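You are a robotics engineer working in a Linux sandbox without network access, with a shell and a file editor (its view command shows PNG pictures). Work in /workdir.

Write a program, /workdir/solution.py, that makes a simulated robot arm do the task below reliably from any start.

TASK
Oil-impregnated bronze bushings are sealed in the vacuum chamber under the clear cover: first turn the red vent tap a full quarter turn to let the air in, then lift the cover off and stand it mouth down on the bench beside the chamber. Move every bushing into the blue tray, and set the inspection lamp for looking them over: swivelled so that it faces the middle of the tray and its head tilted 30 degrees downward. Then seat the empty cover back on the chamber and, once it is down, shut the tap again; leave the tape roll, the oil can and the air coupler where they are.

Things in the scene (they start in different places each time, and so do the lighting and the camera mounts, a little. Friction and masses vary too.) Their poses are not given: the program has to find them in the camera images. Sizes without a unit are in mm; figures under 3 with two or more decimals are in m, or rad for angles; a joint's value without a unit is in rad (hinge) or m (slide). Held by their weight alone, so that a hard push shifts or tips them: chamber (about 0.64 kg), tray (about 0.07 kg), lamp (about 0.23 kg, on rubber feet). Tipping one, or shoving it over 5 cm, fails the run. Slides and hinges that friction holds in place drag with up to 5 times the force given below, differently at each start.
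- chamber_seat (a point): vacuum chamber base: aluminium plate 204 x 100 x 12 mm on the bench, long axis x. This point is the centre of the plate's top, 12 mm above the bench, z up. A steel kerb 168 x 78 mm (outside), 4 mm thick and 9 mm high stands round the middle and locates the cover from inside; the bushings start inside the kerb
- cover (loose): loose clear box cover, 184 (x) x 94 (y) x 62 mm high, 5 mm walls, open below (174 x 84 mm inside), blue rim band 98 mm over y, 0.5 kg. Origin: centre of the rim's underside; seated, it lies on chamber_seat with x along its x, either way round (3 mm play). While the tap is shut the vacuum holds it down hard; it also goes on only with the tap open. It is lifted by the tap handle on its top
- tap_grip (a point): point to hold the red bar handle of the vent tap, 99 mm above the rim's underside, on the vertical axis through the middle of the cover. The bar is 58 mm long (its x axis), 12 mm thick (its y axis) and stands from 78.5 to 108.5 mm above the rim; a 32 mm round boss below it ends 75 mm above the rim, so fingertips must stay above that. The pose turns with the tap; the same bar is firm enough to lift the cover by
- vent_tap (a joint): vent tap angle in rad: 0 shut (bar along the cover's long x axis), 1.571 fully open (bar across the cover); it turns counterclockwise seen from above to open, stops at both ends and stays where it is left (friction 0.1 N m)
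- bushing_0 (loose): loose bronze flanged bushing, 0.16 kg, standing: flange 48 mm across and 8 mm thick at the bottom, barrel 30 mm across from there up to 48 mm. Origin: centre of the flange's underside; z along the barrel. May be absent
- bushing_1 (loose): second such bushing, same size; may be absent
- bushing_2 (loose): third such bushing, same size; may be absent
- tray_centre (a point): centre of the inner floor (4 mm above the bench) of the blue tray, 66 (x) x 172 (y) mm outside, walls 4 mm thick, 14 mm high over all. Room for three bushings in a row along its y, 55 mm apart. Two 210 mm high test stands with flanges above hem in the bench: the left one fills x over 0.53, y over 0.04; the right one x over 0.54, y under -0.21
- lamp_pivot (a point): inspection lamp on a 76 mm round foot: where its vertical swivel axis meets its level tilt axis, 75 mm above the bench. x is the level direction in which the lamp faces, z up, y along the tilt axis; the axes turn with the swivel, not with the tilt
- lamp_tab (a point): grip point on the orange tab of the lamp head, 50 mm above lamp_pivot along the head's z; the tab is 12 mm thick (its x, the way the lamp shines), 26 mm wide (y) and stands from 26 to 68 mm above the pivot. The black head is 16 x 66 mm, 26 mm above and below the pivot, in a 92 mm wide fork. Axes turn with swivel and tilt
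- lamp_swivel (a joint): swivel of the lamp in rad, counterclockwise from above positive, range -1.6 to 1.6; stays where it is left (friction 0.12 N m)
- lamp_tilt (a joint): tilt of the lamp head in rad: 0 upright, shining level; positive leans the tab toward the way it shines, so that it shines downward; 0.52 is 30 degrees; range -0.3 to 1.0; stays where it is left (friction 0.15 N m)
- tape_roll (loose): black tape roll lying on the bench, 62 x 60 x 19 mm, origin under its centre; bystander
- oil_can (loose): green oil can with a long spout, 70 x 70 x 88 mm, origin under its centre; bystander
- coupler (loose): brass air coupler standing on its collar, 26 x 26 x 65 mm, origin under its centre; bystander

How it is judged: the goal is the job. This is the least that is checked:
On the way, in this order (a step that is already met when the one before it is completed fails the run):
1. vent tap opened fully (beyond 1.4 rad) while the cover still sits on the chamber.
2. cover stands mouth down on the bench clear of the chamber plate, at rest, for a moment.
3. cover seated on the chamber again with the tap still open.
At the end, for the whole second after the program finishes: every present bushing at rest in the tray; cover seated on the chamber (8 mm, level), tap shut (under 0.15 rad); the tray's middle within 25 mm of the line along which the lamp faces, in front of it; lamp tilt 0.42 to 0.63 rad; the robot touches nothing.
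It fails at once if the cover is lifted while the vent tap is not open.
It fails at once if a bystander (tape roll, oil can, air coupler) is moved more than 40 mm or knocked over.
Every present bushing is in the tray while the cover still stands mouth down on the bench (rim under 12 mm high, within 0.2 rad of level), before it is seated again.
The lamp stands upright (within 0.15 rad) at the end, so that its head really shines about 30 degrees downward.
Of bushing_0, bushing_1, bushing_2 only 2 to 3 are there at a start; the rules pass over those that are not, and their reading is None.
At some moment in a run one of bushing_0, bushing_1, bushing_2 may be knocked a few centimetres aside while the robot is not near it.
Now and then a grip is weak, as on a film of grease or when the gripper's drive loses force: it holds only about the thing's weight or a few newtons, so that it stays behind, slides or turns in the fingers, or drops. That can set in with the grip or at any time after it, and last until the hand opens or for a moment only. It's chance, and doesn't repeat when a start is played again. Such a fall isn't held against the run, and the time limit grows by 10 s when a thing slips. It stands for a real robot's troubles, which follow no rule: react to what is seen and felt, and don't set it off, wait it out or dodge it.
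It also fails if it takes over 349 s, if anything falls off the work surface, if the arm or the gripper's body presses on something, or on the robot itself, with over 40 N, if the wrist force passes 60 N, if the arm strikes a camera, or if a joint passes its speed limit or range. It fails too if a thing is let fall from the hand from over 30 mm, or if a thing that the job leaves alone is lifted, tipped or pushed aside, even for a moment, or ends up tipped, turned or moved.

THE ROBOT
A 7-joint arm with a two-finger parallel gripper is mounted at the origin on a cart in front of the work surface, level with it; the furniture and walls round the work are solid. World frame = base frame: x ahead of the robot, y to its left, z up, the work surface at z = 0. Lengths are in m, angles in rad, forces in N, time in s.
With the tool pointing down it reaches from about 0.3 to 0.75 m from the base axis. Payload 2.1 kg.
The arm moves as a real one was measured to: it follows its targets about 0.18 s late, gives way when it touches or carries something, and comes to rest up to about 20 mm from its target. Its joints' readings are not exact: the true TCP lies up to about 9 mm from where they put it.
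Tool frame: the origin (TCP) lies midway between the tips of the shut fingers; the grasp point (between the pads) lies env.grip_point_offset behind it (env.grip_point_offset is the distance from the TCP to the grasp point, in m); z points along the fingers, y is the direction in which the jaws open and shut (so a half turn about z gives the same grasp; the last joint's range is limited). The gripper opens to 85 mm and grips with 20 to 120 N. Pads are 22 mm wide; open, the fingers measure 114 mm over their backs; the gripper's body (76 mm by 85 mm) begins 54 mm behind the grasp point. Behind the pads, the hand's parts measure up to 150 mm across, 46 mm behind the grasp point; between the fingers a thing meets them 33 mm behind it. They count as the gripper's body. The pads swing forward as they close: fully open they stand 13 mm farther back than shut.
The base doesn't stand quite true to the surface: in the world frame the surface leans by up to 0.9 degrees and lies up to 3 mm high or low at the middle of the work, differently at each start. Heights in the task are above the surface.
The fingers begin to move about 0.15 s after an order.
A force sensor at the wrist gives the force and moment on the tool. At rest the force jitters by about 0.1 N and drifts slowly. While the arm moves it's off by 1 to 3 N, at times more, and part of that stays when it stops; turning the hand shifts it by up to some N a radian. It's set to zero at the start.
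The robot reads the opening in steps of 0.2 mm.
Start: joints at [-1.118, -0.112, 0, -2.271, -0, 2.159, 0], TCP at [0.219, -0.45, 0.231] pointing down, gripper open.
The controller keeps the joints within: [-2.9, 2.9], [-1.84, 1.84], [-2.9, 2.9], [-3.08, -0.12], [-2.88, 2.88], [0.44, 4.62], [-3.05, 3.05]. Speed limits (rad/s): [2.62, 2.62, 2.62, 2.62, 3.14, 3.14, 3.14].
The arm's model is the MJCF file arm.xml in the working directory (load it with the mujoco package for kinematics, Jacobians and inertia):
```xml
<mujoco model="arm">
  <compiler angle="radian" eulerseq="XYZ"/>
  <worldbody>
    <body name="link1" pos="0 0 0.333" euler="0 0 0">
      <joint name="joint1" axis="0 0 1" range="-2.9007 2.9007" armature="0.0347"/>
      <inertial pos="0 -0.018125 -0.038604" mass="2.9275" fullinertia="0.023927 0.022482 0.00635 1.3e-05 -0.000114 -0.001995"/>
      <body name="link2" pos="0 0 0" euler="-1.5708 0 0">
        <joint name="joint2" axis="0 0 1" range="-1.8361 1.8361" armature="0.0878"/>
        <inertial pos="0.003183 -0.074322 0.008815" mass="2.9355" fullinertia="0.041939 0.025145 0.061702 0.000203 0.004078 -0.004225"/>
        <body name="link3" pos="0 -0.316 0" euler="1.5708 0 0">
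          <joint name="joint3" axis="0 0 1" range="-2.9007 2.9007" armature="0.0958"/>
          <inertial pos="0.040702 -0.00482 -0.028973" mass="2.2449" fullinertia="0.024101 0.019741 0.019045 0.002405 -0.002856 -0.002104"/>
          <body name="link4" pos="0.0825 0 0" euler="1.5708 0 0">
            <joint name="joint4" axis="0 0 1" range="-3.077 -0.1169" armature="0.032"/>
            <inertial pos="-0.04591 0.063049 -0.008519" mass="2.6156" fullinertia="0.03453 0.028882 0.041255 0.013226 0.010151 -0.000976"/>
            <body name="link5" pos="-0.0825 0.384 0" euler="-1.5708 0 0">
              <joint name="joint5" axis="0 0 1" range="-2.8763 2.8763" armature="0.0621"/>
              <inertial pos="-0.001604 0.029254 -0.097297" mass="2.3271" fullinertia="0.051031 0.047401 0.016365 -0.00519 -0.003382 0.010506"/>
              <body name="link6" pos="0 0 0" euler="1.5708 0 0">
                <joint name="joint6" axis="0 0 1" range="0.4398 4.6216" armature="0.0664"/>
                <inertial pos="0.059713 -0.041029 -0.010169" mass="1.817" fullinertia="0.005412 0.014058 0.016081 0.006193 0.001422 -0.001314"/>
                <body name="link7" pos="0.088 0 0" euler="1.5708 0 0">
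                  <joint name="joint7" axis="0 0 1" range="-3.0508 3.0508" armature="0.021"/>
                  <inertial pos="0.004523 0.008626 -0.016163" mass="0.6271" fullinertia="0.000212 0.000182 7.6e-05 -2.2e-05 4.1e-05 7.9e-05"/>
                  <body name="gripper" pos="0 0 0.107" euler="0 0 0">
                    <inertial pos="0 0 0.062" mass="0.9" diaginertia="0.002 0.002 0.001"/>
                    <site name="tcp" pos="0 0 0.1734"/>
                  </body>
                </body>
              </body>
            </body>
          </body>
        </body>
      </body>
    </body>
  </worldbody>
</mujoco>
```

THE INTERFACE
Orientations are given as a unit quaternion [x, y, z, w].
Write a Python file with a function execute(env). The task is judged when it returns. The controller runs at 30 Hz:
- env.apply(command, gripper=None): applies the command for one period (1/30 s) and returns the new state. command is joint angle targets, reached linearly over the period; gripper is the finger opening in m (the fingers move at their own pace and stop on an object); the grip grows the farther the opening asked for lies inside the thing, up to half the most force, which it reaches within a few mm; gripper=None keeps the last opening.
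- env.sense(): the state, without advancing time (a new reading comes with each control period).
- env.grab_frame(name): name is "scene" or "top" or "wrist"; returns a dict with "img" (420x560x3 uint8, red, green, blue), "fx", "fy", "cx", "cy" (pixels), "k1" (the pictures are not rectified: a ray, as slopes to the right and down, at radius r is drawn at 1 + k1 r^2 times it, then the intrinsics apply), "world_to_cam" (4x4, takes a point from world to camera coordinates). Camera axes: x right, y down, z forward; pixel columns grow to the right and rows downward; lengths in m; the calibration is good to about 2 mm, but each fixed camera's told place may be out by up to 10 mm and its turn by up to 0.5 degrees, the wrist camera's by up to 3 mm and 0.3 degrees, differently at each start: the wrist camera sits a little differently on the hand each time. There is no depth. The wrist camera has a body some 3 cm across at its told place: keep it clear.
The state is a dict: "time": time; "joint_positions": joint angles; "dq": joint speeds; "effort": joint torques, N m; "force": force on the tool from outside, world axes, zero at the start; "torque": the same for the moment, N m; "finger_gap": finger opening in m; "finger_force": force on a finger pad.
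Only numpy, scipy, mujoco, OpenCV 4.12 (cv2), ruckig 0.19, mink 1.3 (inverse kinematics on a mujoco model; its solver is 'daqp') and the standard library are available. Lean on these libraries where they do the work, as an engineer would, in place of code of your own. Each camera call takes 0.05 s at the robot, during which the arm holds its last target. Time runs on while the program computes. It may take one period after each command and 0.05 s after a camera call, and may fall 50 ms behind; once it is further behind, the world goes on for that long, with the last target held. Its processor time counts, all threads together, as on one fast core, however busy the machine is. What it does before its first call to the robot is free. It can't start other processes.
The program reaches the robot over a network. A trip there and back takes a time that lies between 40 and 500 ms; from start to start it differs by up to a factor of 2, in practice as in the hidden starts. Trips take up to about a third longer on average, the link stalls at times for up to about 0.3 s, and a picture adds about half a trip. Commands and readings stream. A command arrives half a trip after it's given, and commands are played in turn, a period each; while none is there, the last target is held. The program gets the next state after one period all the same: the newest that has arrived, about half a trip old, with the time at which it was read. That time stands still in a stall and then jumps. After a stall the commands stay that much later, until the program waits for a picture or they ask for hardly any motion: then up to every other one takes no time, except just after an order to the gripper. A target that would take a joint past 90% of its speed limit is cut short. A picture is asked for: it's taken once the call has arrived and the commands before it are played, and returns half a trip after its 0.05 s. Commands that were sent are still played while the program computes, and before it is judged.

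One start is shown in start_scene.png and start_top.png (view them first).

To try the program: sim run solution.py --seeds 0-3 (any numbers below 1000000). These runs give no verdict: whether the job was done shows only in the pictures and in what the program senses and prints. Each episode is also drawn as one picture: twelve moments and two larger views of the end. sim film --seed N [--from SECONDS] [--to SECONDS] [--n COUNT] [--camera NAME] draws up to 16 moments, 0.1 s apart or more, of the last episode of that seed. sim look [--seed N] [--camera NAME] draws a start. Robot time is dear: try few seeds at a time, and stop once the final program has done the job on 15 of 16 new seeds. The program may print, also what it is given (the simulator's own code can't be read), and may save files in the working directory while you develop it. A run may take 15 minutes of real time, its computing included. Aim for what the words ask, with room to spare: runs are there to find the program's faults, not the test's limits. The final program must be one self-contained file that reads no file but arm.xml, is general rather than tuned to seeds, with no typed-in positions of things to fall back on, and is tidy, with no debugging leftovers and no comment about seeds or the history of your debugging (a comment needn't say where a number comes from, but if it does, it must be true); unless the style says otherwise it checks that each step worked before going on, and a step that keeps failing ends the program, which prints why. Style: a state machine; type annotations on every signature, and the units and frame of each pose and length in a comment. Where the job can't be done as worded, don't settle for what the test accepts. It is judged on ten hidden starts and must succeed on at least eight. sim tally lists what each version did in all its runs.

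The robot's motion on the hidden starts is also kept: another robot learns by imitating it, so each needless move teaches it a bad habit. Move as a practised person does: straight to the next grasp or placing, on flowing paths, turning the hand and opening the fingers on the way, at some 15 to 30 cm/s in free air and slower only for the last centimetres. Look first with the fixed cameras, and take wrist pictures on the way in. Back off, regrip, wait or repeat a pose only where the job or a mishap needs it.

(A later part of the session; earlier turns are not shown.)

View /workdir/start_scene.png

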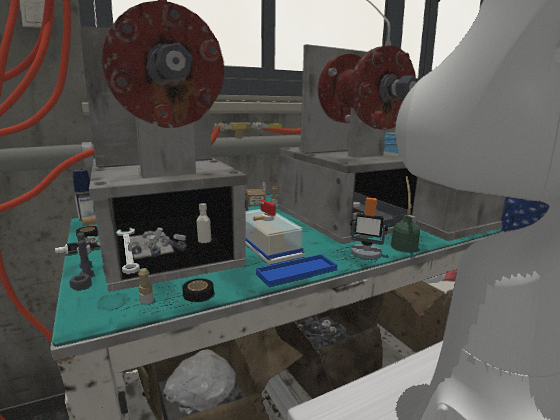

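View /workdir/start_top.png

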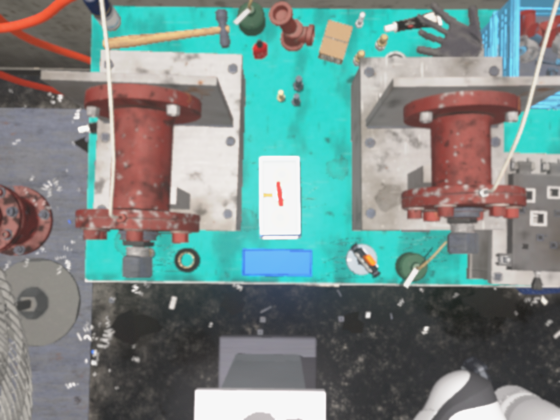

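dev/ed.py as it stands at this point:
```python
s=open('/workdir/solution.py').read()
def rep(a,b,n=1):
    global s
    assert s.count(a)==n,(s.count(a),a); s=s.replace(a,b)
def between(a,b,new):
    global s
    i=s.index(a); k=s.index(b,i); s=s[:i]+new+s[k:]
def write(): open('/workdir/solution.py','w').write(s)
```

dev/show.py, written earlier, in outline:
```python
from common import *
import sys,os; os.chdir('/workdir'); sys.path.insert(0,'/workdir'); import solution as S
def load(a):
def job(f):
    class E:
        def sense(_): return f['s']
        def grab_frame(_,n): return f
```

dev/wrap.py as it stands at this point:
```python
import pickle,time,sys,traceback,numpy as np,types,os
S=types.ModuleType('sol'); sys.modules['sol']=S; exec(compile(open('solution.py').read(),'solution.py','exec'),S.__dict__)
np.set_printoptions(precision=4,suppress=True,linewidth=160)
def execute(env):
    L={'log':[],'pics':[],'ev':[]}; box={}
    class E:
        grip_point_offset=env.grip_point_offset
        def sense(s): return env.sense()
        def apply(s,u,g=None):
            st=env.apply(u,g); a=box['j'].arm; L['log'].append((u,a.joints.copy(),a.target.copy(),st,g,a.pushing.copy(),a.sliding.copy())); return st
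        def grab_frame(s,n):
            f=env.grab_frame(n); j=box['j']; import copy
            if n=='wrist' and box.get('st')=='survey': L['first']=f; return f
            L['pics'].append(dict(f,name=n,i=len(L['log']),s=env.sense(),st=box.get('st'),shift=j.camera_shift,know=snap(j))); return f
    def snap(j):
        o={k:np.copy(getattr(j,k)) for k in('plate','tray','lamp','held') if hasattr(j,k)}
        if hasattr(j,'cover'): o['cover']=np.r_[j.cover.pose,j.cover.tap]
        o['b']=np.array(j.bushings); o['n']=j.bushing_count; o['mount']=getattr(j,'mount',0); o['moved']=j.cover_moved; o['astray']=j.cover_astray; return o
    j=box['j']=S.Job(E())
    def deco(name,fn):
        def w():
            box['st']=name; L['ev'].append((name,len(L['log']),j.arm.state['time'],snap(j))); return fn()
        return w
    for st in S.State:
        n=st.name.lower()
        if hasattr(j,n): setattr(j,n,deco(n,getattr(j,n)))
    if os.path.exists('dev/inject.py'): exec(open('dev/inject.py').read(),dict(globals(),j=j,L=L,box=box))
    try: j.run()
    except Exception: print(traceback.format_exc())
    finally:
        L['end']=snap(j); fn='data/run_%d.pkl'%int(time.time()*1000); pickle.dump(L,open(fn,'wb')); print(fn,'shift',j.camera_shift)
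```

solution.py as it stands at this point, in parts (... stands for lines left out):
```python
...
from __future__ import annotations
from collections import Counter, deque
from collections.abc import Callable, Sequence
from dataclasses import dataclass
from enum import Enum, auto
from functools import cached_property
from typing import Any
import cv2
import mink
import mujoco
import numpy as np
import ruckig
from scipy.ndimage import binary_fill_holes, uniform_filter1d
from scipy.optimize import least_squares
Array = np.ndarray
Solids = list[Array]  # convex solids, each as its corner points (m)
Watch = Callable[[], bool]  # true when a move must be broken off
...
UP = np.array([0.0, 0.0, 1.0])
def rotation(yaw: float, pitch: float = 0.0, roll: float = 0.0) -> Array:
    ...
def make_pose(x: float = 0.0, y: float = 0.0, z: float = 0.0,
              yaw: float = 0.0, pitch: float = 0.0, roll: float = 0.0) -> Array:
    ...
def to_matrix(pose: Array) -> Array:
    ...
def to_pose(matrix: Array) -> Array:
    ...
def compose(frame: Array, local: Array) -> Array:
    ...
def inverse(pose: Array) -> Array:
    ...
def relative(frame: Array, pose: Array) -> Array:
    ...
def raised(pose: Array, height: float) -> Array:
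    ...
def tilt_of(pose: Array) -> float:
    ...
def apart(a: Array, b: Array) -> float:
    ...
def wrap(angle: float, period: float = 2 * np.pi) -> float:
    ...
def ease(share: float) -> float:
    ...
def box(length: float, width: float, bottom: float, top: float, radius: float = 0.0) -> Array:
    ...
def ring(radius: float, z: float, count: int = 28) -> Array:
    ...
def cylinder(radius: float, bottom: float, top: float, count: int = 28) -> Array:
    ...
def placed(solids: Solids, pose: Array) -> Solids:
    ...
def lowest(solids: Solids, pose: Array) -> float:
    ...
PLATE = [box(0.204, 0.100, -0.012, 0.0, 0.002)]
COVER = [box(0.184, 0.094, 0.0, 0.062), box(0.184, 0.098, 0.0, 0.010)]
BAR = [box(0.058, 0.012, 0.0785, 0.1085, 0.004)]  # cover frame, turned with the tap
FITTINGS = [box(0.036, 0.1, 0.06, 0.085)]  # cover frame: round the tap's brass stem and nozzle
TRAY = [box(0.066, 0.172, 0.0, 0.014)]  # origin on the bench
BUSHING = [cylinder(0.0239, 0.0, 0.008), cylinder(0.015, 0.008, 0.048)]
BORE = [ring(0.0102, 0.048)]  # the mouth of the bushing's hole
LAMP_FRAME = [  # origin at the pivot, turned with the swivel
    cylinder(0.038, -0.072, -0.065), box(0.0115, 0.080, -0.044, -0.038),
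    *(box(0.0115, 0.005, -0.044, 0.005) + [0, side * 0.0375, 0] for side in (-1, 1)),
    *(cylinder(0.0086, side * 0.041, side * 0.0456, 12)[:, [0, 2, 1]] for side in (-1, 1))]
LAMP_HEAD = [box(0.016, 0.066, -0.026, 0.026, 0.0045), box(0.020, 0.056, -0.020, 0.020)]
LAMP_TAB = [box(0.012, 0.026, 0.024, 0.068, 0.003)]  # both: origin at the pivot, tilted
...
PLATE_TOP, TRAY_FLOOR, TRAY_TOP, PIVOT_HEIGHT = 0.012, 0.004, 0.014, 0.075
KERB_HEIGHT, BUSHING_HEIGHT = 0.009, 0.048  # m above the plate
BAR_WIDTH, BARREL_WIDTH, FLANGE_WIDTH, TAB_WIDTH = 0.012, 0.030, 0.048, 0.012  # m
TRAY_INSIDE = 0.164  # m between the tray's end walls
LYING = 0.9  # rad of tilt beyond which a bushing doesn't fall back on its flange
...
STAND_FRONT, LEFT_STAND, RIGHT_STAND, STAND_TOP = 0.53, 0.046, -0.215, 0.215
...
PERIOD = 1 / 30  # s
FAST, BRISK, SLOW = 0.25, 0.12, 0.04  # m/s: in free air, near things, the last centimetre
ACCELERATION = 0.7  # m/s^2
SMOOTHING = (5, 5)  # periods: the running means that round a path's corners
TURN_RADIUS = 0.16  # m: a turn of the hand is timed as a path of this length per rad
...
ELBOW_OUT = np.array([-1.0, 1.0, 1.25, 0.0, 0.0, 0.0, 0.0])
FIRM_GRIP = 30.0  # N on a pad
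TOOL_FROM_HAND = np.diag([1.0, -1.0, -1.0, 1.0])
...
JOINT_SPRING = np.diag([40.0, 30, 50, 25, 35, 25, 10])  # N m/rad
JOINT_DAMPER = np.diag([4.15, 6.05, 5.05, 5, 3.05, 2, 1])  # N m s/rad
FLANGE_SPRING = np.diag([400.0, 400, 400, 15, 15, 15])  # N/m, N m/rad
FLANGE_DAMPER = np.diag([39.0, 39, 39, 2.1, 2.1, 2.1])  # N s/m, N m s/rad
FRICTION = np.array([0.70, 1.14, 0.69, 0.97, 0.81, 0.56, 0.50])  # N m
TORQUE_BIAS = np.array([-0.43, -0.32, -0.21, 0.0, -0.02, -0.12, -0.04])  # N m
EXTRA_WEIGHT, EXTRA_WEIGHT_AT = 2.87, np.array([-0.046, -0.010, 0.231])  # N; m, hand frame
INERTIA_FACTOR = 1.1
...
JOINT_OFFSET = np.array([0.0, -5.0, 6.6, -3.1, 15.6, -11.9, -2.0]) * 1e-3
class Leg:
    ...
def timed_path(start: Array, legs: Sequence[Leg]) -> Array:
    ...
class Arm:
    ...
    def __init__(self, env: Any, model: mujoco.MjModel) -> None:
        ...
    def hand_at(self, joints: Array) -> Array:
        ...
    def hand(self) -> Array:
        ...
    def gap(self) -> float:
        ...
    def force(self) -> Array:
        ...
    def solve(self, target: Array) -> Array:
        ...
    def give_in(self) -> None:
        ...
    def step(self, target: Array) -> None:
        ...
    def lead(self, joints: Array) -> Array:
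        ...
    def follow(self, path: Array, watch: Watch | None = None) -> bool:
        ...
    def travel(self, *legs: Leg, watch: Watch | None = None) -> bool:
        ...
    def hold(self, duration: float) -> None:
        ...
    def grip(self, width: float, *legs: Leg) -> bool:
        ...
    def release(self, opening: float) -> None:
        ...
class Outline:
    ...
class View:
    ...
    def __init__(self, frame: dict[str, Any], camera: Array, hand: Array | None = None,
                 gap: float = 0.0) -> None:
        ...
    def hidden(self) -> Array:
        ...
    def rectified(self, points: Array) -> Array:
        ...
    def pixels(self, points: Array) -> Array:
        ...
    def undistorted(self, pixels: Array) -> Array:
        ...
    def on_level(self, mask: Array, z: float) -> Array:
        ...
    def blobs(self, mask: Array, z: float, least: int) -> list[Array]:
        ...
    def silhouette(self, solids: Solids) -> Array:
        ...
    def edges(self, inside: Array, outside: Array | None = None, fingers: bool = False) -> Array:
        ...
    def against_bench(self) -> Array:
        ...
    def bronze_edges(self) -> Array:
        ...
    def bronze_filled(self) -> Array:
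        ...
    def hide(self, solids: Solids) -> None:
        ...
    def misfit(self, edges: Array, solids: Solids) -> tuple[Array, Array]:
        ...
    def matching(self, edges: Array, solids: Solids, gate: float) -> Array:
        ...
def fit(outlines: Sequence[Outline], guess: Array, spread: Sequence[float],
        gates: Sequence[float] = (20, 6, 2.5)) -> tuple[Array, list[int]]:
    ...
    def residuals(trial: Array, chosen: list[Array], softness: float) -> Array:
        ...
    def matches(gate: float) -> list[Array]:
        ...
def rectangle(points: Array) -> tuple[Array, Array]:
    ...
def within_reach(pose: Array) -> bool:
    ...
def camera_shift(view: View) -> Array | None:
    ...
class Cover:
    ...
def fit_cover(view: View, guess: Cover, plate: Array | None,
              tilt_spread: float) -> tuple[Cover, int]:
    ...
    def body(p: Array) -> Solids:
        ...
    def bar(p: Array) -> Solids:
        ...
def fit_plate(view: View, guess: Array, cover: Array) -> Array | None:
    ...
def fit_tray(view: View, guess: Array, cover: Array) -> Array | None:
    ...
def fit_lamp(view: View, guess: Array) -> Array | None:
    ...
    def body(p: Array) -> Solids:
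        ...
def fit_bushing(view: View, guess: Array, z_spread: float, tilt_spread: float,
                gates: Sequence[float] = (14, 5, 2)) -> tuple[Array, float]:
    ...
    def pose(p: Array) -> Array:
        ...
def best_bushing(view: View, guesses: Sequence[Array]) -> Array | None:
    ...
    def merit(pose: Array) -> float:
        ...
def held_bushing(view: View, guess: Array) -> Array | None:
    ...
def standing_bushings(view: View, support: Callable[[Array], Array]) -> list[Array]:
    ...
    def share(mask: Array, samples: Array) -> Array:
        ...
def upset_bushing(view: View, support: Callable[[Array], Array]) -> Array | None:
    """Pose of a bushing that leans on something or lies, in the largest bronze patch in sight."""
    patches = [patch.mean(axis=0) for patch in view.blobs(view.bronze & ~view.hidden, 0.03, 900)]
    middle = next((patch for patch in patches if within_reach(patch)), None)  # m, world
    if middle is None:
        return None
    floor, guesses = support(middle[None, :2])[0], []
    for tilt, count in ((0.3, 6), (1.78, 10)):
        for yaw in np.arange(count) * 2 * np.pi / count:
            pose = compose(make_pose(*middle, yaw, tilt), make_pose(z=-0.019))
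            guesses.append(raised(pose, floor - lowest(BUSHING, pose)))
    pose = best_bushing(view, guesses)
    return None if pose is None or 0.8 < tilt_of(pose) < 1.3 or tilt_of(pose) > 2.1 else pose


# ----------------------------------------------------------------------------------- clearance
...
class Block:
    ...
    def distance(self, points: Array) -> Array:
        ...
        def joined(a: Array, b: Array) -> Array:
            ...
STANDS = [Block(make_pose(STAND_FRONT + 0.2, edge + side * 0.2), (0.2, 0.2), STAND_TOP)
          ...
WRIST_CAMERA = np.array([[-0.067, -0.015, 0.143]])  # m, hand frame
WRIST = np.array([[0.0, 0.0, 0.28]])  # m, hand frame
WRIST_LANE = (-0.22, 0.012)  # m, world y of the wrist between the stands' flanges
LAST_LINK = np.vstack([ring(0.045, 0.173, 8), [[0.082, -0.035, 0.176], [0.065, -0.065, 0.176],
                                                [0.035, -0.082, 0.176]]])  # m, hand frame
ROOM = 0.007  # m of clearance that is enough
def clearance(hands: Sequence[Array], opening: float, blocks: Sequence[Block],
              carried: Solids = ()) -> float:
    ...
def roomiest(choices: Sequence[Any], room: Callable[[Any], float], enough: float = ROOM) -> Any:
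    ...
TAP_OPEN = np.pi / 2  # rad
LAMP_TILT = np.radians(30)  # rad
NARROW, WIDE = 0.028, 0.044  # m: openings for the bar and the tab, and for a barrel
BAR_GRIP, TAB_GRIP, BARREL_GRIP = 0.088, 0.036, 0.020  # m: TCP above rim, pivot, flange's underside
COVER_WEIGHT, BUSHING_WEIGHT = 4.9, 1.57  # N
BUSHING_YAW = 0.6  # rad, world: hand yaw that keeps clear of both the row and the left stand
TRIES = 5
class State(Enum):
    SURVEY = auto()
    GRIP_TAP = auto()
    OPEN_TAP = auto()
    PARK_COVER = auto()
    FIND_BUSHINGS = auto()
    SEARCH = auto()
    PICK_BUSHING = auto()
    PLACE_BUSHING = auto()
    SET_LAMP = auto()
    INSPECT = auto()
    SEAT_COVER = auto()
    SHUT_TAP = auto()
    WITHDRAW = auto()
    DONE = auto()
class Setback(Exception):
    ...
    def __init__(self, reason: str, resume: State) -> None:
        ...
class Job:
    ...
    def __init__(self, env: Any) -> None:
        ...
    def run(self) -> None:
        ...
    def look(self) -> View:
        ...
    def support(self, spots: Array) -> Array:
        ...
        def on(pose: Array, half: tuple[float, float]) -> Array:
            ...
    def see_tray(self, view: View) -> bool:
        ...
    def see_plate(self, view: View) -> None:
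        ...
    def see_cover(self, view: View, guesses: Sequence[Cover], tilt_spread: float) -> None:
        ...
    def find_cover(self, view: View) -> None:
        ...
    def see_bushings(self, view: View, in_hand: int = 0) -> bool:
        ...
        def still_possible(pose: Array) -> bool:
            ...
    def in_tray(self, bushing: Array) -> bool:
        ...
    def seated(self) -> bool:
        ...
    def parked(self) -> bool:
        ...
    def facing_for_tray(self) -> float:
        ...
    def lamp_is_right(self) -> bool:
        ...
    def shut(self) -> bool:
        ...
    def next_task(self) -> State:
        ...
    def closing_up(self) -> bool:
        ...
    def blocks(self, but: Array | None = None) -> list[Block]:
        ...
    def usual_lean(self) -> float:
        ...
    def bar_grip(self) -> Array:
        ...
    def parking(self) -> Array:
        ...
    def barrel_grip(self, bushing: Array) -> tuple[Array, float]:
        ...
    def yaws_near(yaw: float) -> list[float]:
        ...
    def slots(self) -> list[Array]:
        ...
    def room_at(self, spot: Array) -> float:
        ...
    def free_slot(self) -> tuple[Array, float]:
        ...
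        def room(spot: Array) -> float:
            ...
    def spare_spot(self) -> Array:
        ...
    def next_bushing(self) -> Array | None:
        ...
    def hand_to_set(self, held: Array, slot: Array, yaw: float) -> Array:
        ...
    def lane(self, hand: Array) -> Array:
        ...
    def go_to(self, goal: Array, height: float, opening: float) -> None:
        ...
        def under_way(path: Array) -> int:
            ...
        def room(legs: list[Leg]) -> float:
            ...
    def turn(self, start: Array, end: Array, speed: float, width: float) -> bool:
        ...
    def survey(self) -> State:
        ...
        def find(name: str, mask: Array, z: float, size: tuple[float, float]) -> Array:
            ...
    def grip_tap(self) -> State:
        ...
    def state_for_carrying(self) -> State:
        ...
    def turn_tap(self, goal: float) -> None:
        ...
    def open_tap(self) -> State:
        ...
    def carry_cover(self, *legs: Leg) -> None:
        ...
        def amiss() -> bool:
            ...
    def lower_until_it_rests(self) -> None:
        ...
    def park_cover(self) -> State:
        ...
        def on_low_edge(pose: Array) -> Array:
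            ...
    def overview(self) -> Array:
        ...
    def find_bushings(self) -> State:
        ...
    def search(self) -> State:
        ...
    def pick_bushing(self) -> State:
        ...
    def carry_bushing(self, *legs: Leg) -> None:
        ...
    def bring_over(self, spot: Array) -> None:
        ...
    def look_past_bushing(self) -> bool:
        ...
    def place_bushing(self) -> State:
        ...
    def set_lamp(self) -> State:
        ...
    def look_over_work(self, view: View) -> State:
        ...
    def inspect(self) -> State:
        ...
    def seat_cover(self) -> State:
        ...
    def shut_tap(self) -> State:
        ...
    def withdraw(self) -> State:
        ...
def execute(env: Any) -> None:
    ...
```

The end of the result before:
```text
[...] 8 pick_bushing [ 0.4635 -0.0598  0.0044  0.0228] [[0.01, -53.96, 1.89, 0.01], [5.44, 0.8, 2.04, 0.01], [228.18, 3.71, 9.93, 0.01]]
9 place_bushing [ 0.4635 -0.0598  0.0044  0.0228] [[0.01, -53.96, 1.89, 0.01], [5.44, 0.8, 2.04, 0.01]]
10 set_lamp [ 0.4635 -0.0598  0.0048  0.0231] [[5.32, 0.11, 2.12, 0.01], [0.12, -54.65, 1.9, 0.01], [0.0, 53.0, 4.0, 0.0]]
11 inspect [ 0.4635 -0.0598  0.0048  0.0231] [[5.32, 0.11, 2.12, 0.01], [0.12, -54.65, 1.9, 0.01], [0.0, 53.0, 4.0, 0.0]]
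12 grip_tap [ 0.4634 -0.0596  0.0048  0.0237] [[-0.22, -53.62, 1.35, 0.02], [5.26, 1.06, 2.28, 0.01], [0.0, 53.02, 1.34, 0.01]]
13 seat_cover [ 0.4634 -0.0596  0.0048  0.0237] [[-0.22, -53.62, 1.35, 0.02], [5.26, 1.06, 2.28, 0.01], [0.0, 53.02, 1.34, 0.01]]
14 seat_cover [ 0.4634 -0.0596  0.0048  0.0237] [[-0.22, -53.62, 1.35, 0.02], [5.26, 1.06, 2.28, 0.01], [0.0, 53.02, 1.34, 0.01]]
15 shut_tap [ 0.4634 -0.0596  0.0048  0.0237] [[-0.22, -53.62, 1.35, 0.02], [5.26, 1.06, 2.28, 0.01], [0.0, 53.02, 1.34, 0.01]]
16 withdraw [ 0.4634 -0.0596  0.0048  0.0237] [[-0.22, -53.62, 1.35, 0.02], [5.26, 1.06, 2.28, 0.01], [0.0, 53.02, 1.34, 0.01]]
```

```bash
cd /workdir/dev; cat > edit6.py <<'E'
from ed import *
rep('''    pose = best_bushing(view, guesses)
    return None if pose is None or 0.8 < tilt_of(pose) < 1.3 or tilt_of(pose) > 2.1 else pose
''','''    pose = best_bushing(view, guesses)
    if pose is None or view.hidden[view.silhouette(placed(BUSHING, pose))].mean() > 0.6:
        return None
    return pose if tilt_of(pose) < 0.8 or 1.3 < tilt_of(pose) < 2.1 else None
''')
write()
E
python edit6.py
python - <<'E'
s=open('wrap.py').read()
s=s.replace("            st=env.apply(u,g);","            g=hook(g)\n            st=env.apply(u,g);")
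s=s.replace("    class E:","""    def hook(g):
        for name,nth,tick,dur,extra in FAULTS:
            ev=[e for e in L['ev'] if e[0]==name]
            if len(ev)>nth and 0<=len(L['log'])-ev[nth][1]-tick<dur: return extra
        return g
    class E:""")
s=s.replace("def execute(env):","FAULTS=[]\ndef execute(env):")
s=s.replace("    if os.path.exists('dev/inject.py'): exec(open('dev/inject.py').read(),dict(globals(),j=j,L=L,box=box))\n","")
open('wrap.py','w').write(s)
E
cat > inj.sh <<'E'
#!/bin/bash
# usage: inj.sh seed 'faults'
cd /workdir; sed "s/^FAULTS=\[\]/FAULTS=$2/" dev/wrap.py > dev/fault_$1.py; sim run dev/fault_$1.py --seeds $1; rm dev/fault_$1.py
E
chmod +x inj.sh
./inj.sh 9 "[('park_cover',0,0,14,0.014),('place_bushing',0,0,14,0.032),('place_bushing',1,18,10,0.034),('seat_cover',0,22,10,0.016)]"; python rep.py 1; python show.py -1
```

```text
seed 9: ran (33.07 s, 0.92 s of it while the program computed)
  peaks (forces smoothed over 0.04 s; joint_speed as a share of its limit): {'wrist_N': 9.27, 'joint_speed': 0.61}
  printed:
    9.1 s, PARK_COVER: the cover slipped from the fingers
    17.7 s, FIND_BUSHINGS: the cover doesn't stand clear on the bench
    21.2 s, FIND_BUSHINGS: the cover doesn't stand clear on the bench
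    24.7 s, FIND_BUSHINGS: the cover doesn't stand clear on the bench
    28.1 s, FIND_BUSHINGS: the cover doesn't stand clear on the bench
    31.6 s, FIND_BUSHINGS: the cover doesn't stand clear on the bench
    Giving up: FIND_BUSHINGS failed 5 times.
    data/run_1799221995618.pkl shift [-0.0012 -0.0007 -0.0004]
seed 9 drawn, picture: /workdir/pics/film_39_9.png
1 run
1799221995618.pkl grip_t:4/4 open_t:9/3 park_c:7/3 grip_t:4/4 park_c:7/3 find_b:4/2 grip_t:2/2 find_b:2/2 grip_t:2/3 find_b:2/2 grip_t:2/3 find_b:2/2 grip_t:2/4 find_b:2/2
   track rms [0.6 0.6 0.8 7.1 1.1 3.3] max [1.3 1.2 1.3 8.4 1.9 9.5]
   stand clr grip_t:19 open_t:11 park_c:9 grip_t:-2 park_c:4 find_b:9 grip_t:53 find_b:53 grip_t:53 find_b:53 grip_t:53 find_b:54 grip_t:54 find_b:59
   bush [] cover [   7.8 -112.5  -27.    -6.3  -43.8   60.1] tap 1.569
   lamp aim 0.539 tilt 0.000 moved  tray [] [ 0.4671 -0.0347] plate [ 0.6497 -0.0438  0.0116  0.026 ] [ 0.6494 -0.0442  0.0122  0.0256]
  0.0    0 survey |   0.0    0 grip_tap |   5.6  138 open_tap |   7.7  189 park_cover |   9.1  230 grip_tap |  13.2  339 park_cover |  15.8  415 find_bushings |  17.7  459 grip_tap |  19.4  497 find_bushings |  21.2  535 grip_tap |  23.0  573 find_bushings |  24.7  611 grip_tap |  26.4  649 find_bushings |  28.1  687 grip_tap |  29.8  725 find_bushings | 
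  4.2 grip_tap       [ 0.672 -0.054  0.181  0.121  0.133  0.009] err [ 0.5 -1.4 -1.2  2.6 -1.5  9.2] F [ 0.1  0.  -0.2] gap 28.1
  7.7 open_tap       [ 0.651 -0.045  0.099  1.624  0.164 -0.002] err [ 1.3 -0.6 -0.6  2.5 -2.   0.9] F [ 1.1 -0.4  7.3] gap 10.7
 11.3 grip_tap       [ 0.652 -0.097  0.212  1.621  0.151 -0.001] err [ 0.8  0.   0.7 -0.1 -1.9 -1.2] F [-0.7 -0.2 -0. ] gap 28.1
 17.7 find_bushings  [ 0.666 -0.055  0.176  0.622  0.001 -0.001] err [ 0.9  1.1 -0.3 -7.6  1.3 -0.9] F [-0.2 -0.1  0.2] gap 44.0
 19.4 grip_tap       [ 0.663 -0.098  0.212  1.6    0.151  0.002] err [-0.  -0.1 -0.1  8.   0.5  1.8] F [-0.2 -0.1 -0.3] gap 28.1
 21.2 find_bushings  [ 0.666 -0.056  0.176  0.615 -0.001  0.003] err [ 0.5  0.7 -1.1 -8.  -1.   2.5] F [-0.3 -0.2 -0.5] gap 44.0
 23.0 grip_tap       [ 0.661 -0.098  0.212  1.611  0.152  0.002] err [-0.1 -0.2 -0.   8.3  0.8  1.8] F [-0.6 -0.  -0.3] gap 28.1
 24.7 find_bushings  [ 0.666 -0.056  0.176  0.618 -0.001  0.003] err [ 0.5  0.9 -1.  -7.9 -1.1  2.6] F [-0.2 -0.3 -0.1] gap 44.0
 26.4 grip_tap       [ 0.661 -0.098  0.212  1.604  0.152  0.002] err [-0.  -0.2  0.1  7.5  0.7  1.6] F [-0.5 -0.1 -0.2] gap 28.1
 28.1 find_bushings  [ 0.666 -0.056  0.176  0.619 -0.001  0.003] err [ 0.5  0.9 -1.  -7.9 -1.1  2.7] F [-0.6 -0.2 -0.2] gap 44.0
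 29.8 grip_tap       [ 0.662 -0.098  0.212  1.599  0.152  0.002] err [-0.1 -0.2  0.1  7.5  0.8  1.6] F [-0.4 -0.3  0. ] gap 28.1
 31.6 find_bushings  [ 0.666 -0.056  0.176  0.615 -0.001  0.002] err [ 0.5  0.8 -1.  -8.  -1.   2.5] F [-0.7 -0.2 -0. ] gap 44.0
```

```bash
cd /workdir/dev; cat > w6.py <<'E'
from show import *
L=load(sys.argv[1]); ims=[]; P=L['pics']
for n in map(int,sys.argv[2:]):
    f=P[n]; j=job(f); v=j.look(); k=P[n+1]['know'] if n+1<len(P) else L['end']
    nx=[e[3] for e in L['ev'] if e[1]>=f['i']]; k=nx[0] if nx else k
    im=cv2.resize(f['img'],None,fx=1.5,fy=1.5); c=k['cover']
    draw(v,im,S.placed(S.COVER,c[:6])+S.placed(S.placed(S.BAR,S.make_pose(yaw=c[6])),c[:6]),k=1.5); draw(v,im,S.placed(S.PLATE,k['plate']),(255,255,0),1.5)
    for b in k['b']: draw(v,im,S.placed(S.BUSHING,b),(255,0,0),1.5)
    print(n,f['st'],'before',f['know']['cover'],'after',c,S.relative(k['plate'],c[:6])); ims.append(im)
save('a',tile(ims,2))
E
python w6.py -1 3 4 5 6
```

View /workdir/pics/a.png

```text
3 grip_tap before [ 0.6517 -0.1094  0.0819  0.0247  0.0029 -0.0126  1.5913] after [ 0.6491 -0.0444  0.0101  0.0588  0.0168 -0.0262  1.5619] [-0.0007  0.0004 -0.001   0.029   0.0168 -0.0262]
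4 find_bushings before [ 0.6532 -0.1577 -0.0009  0.0209  0.      0.      1.5619] after [ 0.6628 -0.1564 -0.0193  0.0181 -0.0624  0.0787  1.5664] [ 0.0106 -0.1125 -0.0313 -0.0071 -0.0624  0.0787]
5 grip_tap before [ 0.6628 -0.1564 -0.0193  0.0181 -0.0624  0.0787  1.5664] after [ 0.6519 -0.1574 -0.0002  0.0146  0.0114 -0.0057  1.5602] [-0.0009 -0.1126 -0.0122 -0.0085  0.0114 -0.0057]
6 find_bushings before [ 0.6519 -0.1574 -0.0002  0.0146  0.0114 -0.0057  1.5602] after [ 0.6617 -0.1565 -0.0173  0.0165 -0.0555  0.07    1.5776] [ 0.0095 -0.1124 -0.0296 -0.0087 -0.0555  0.07  ]
```

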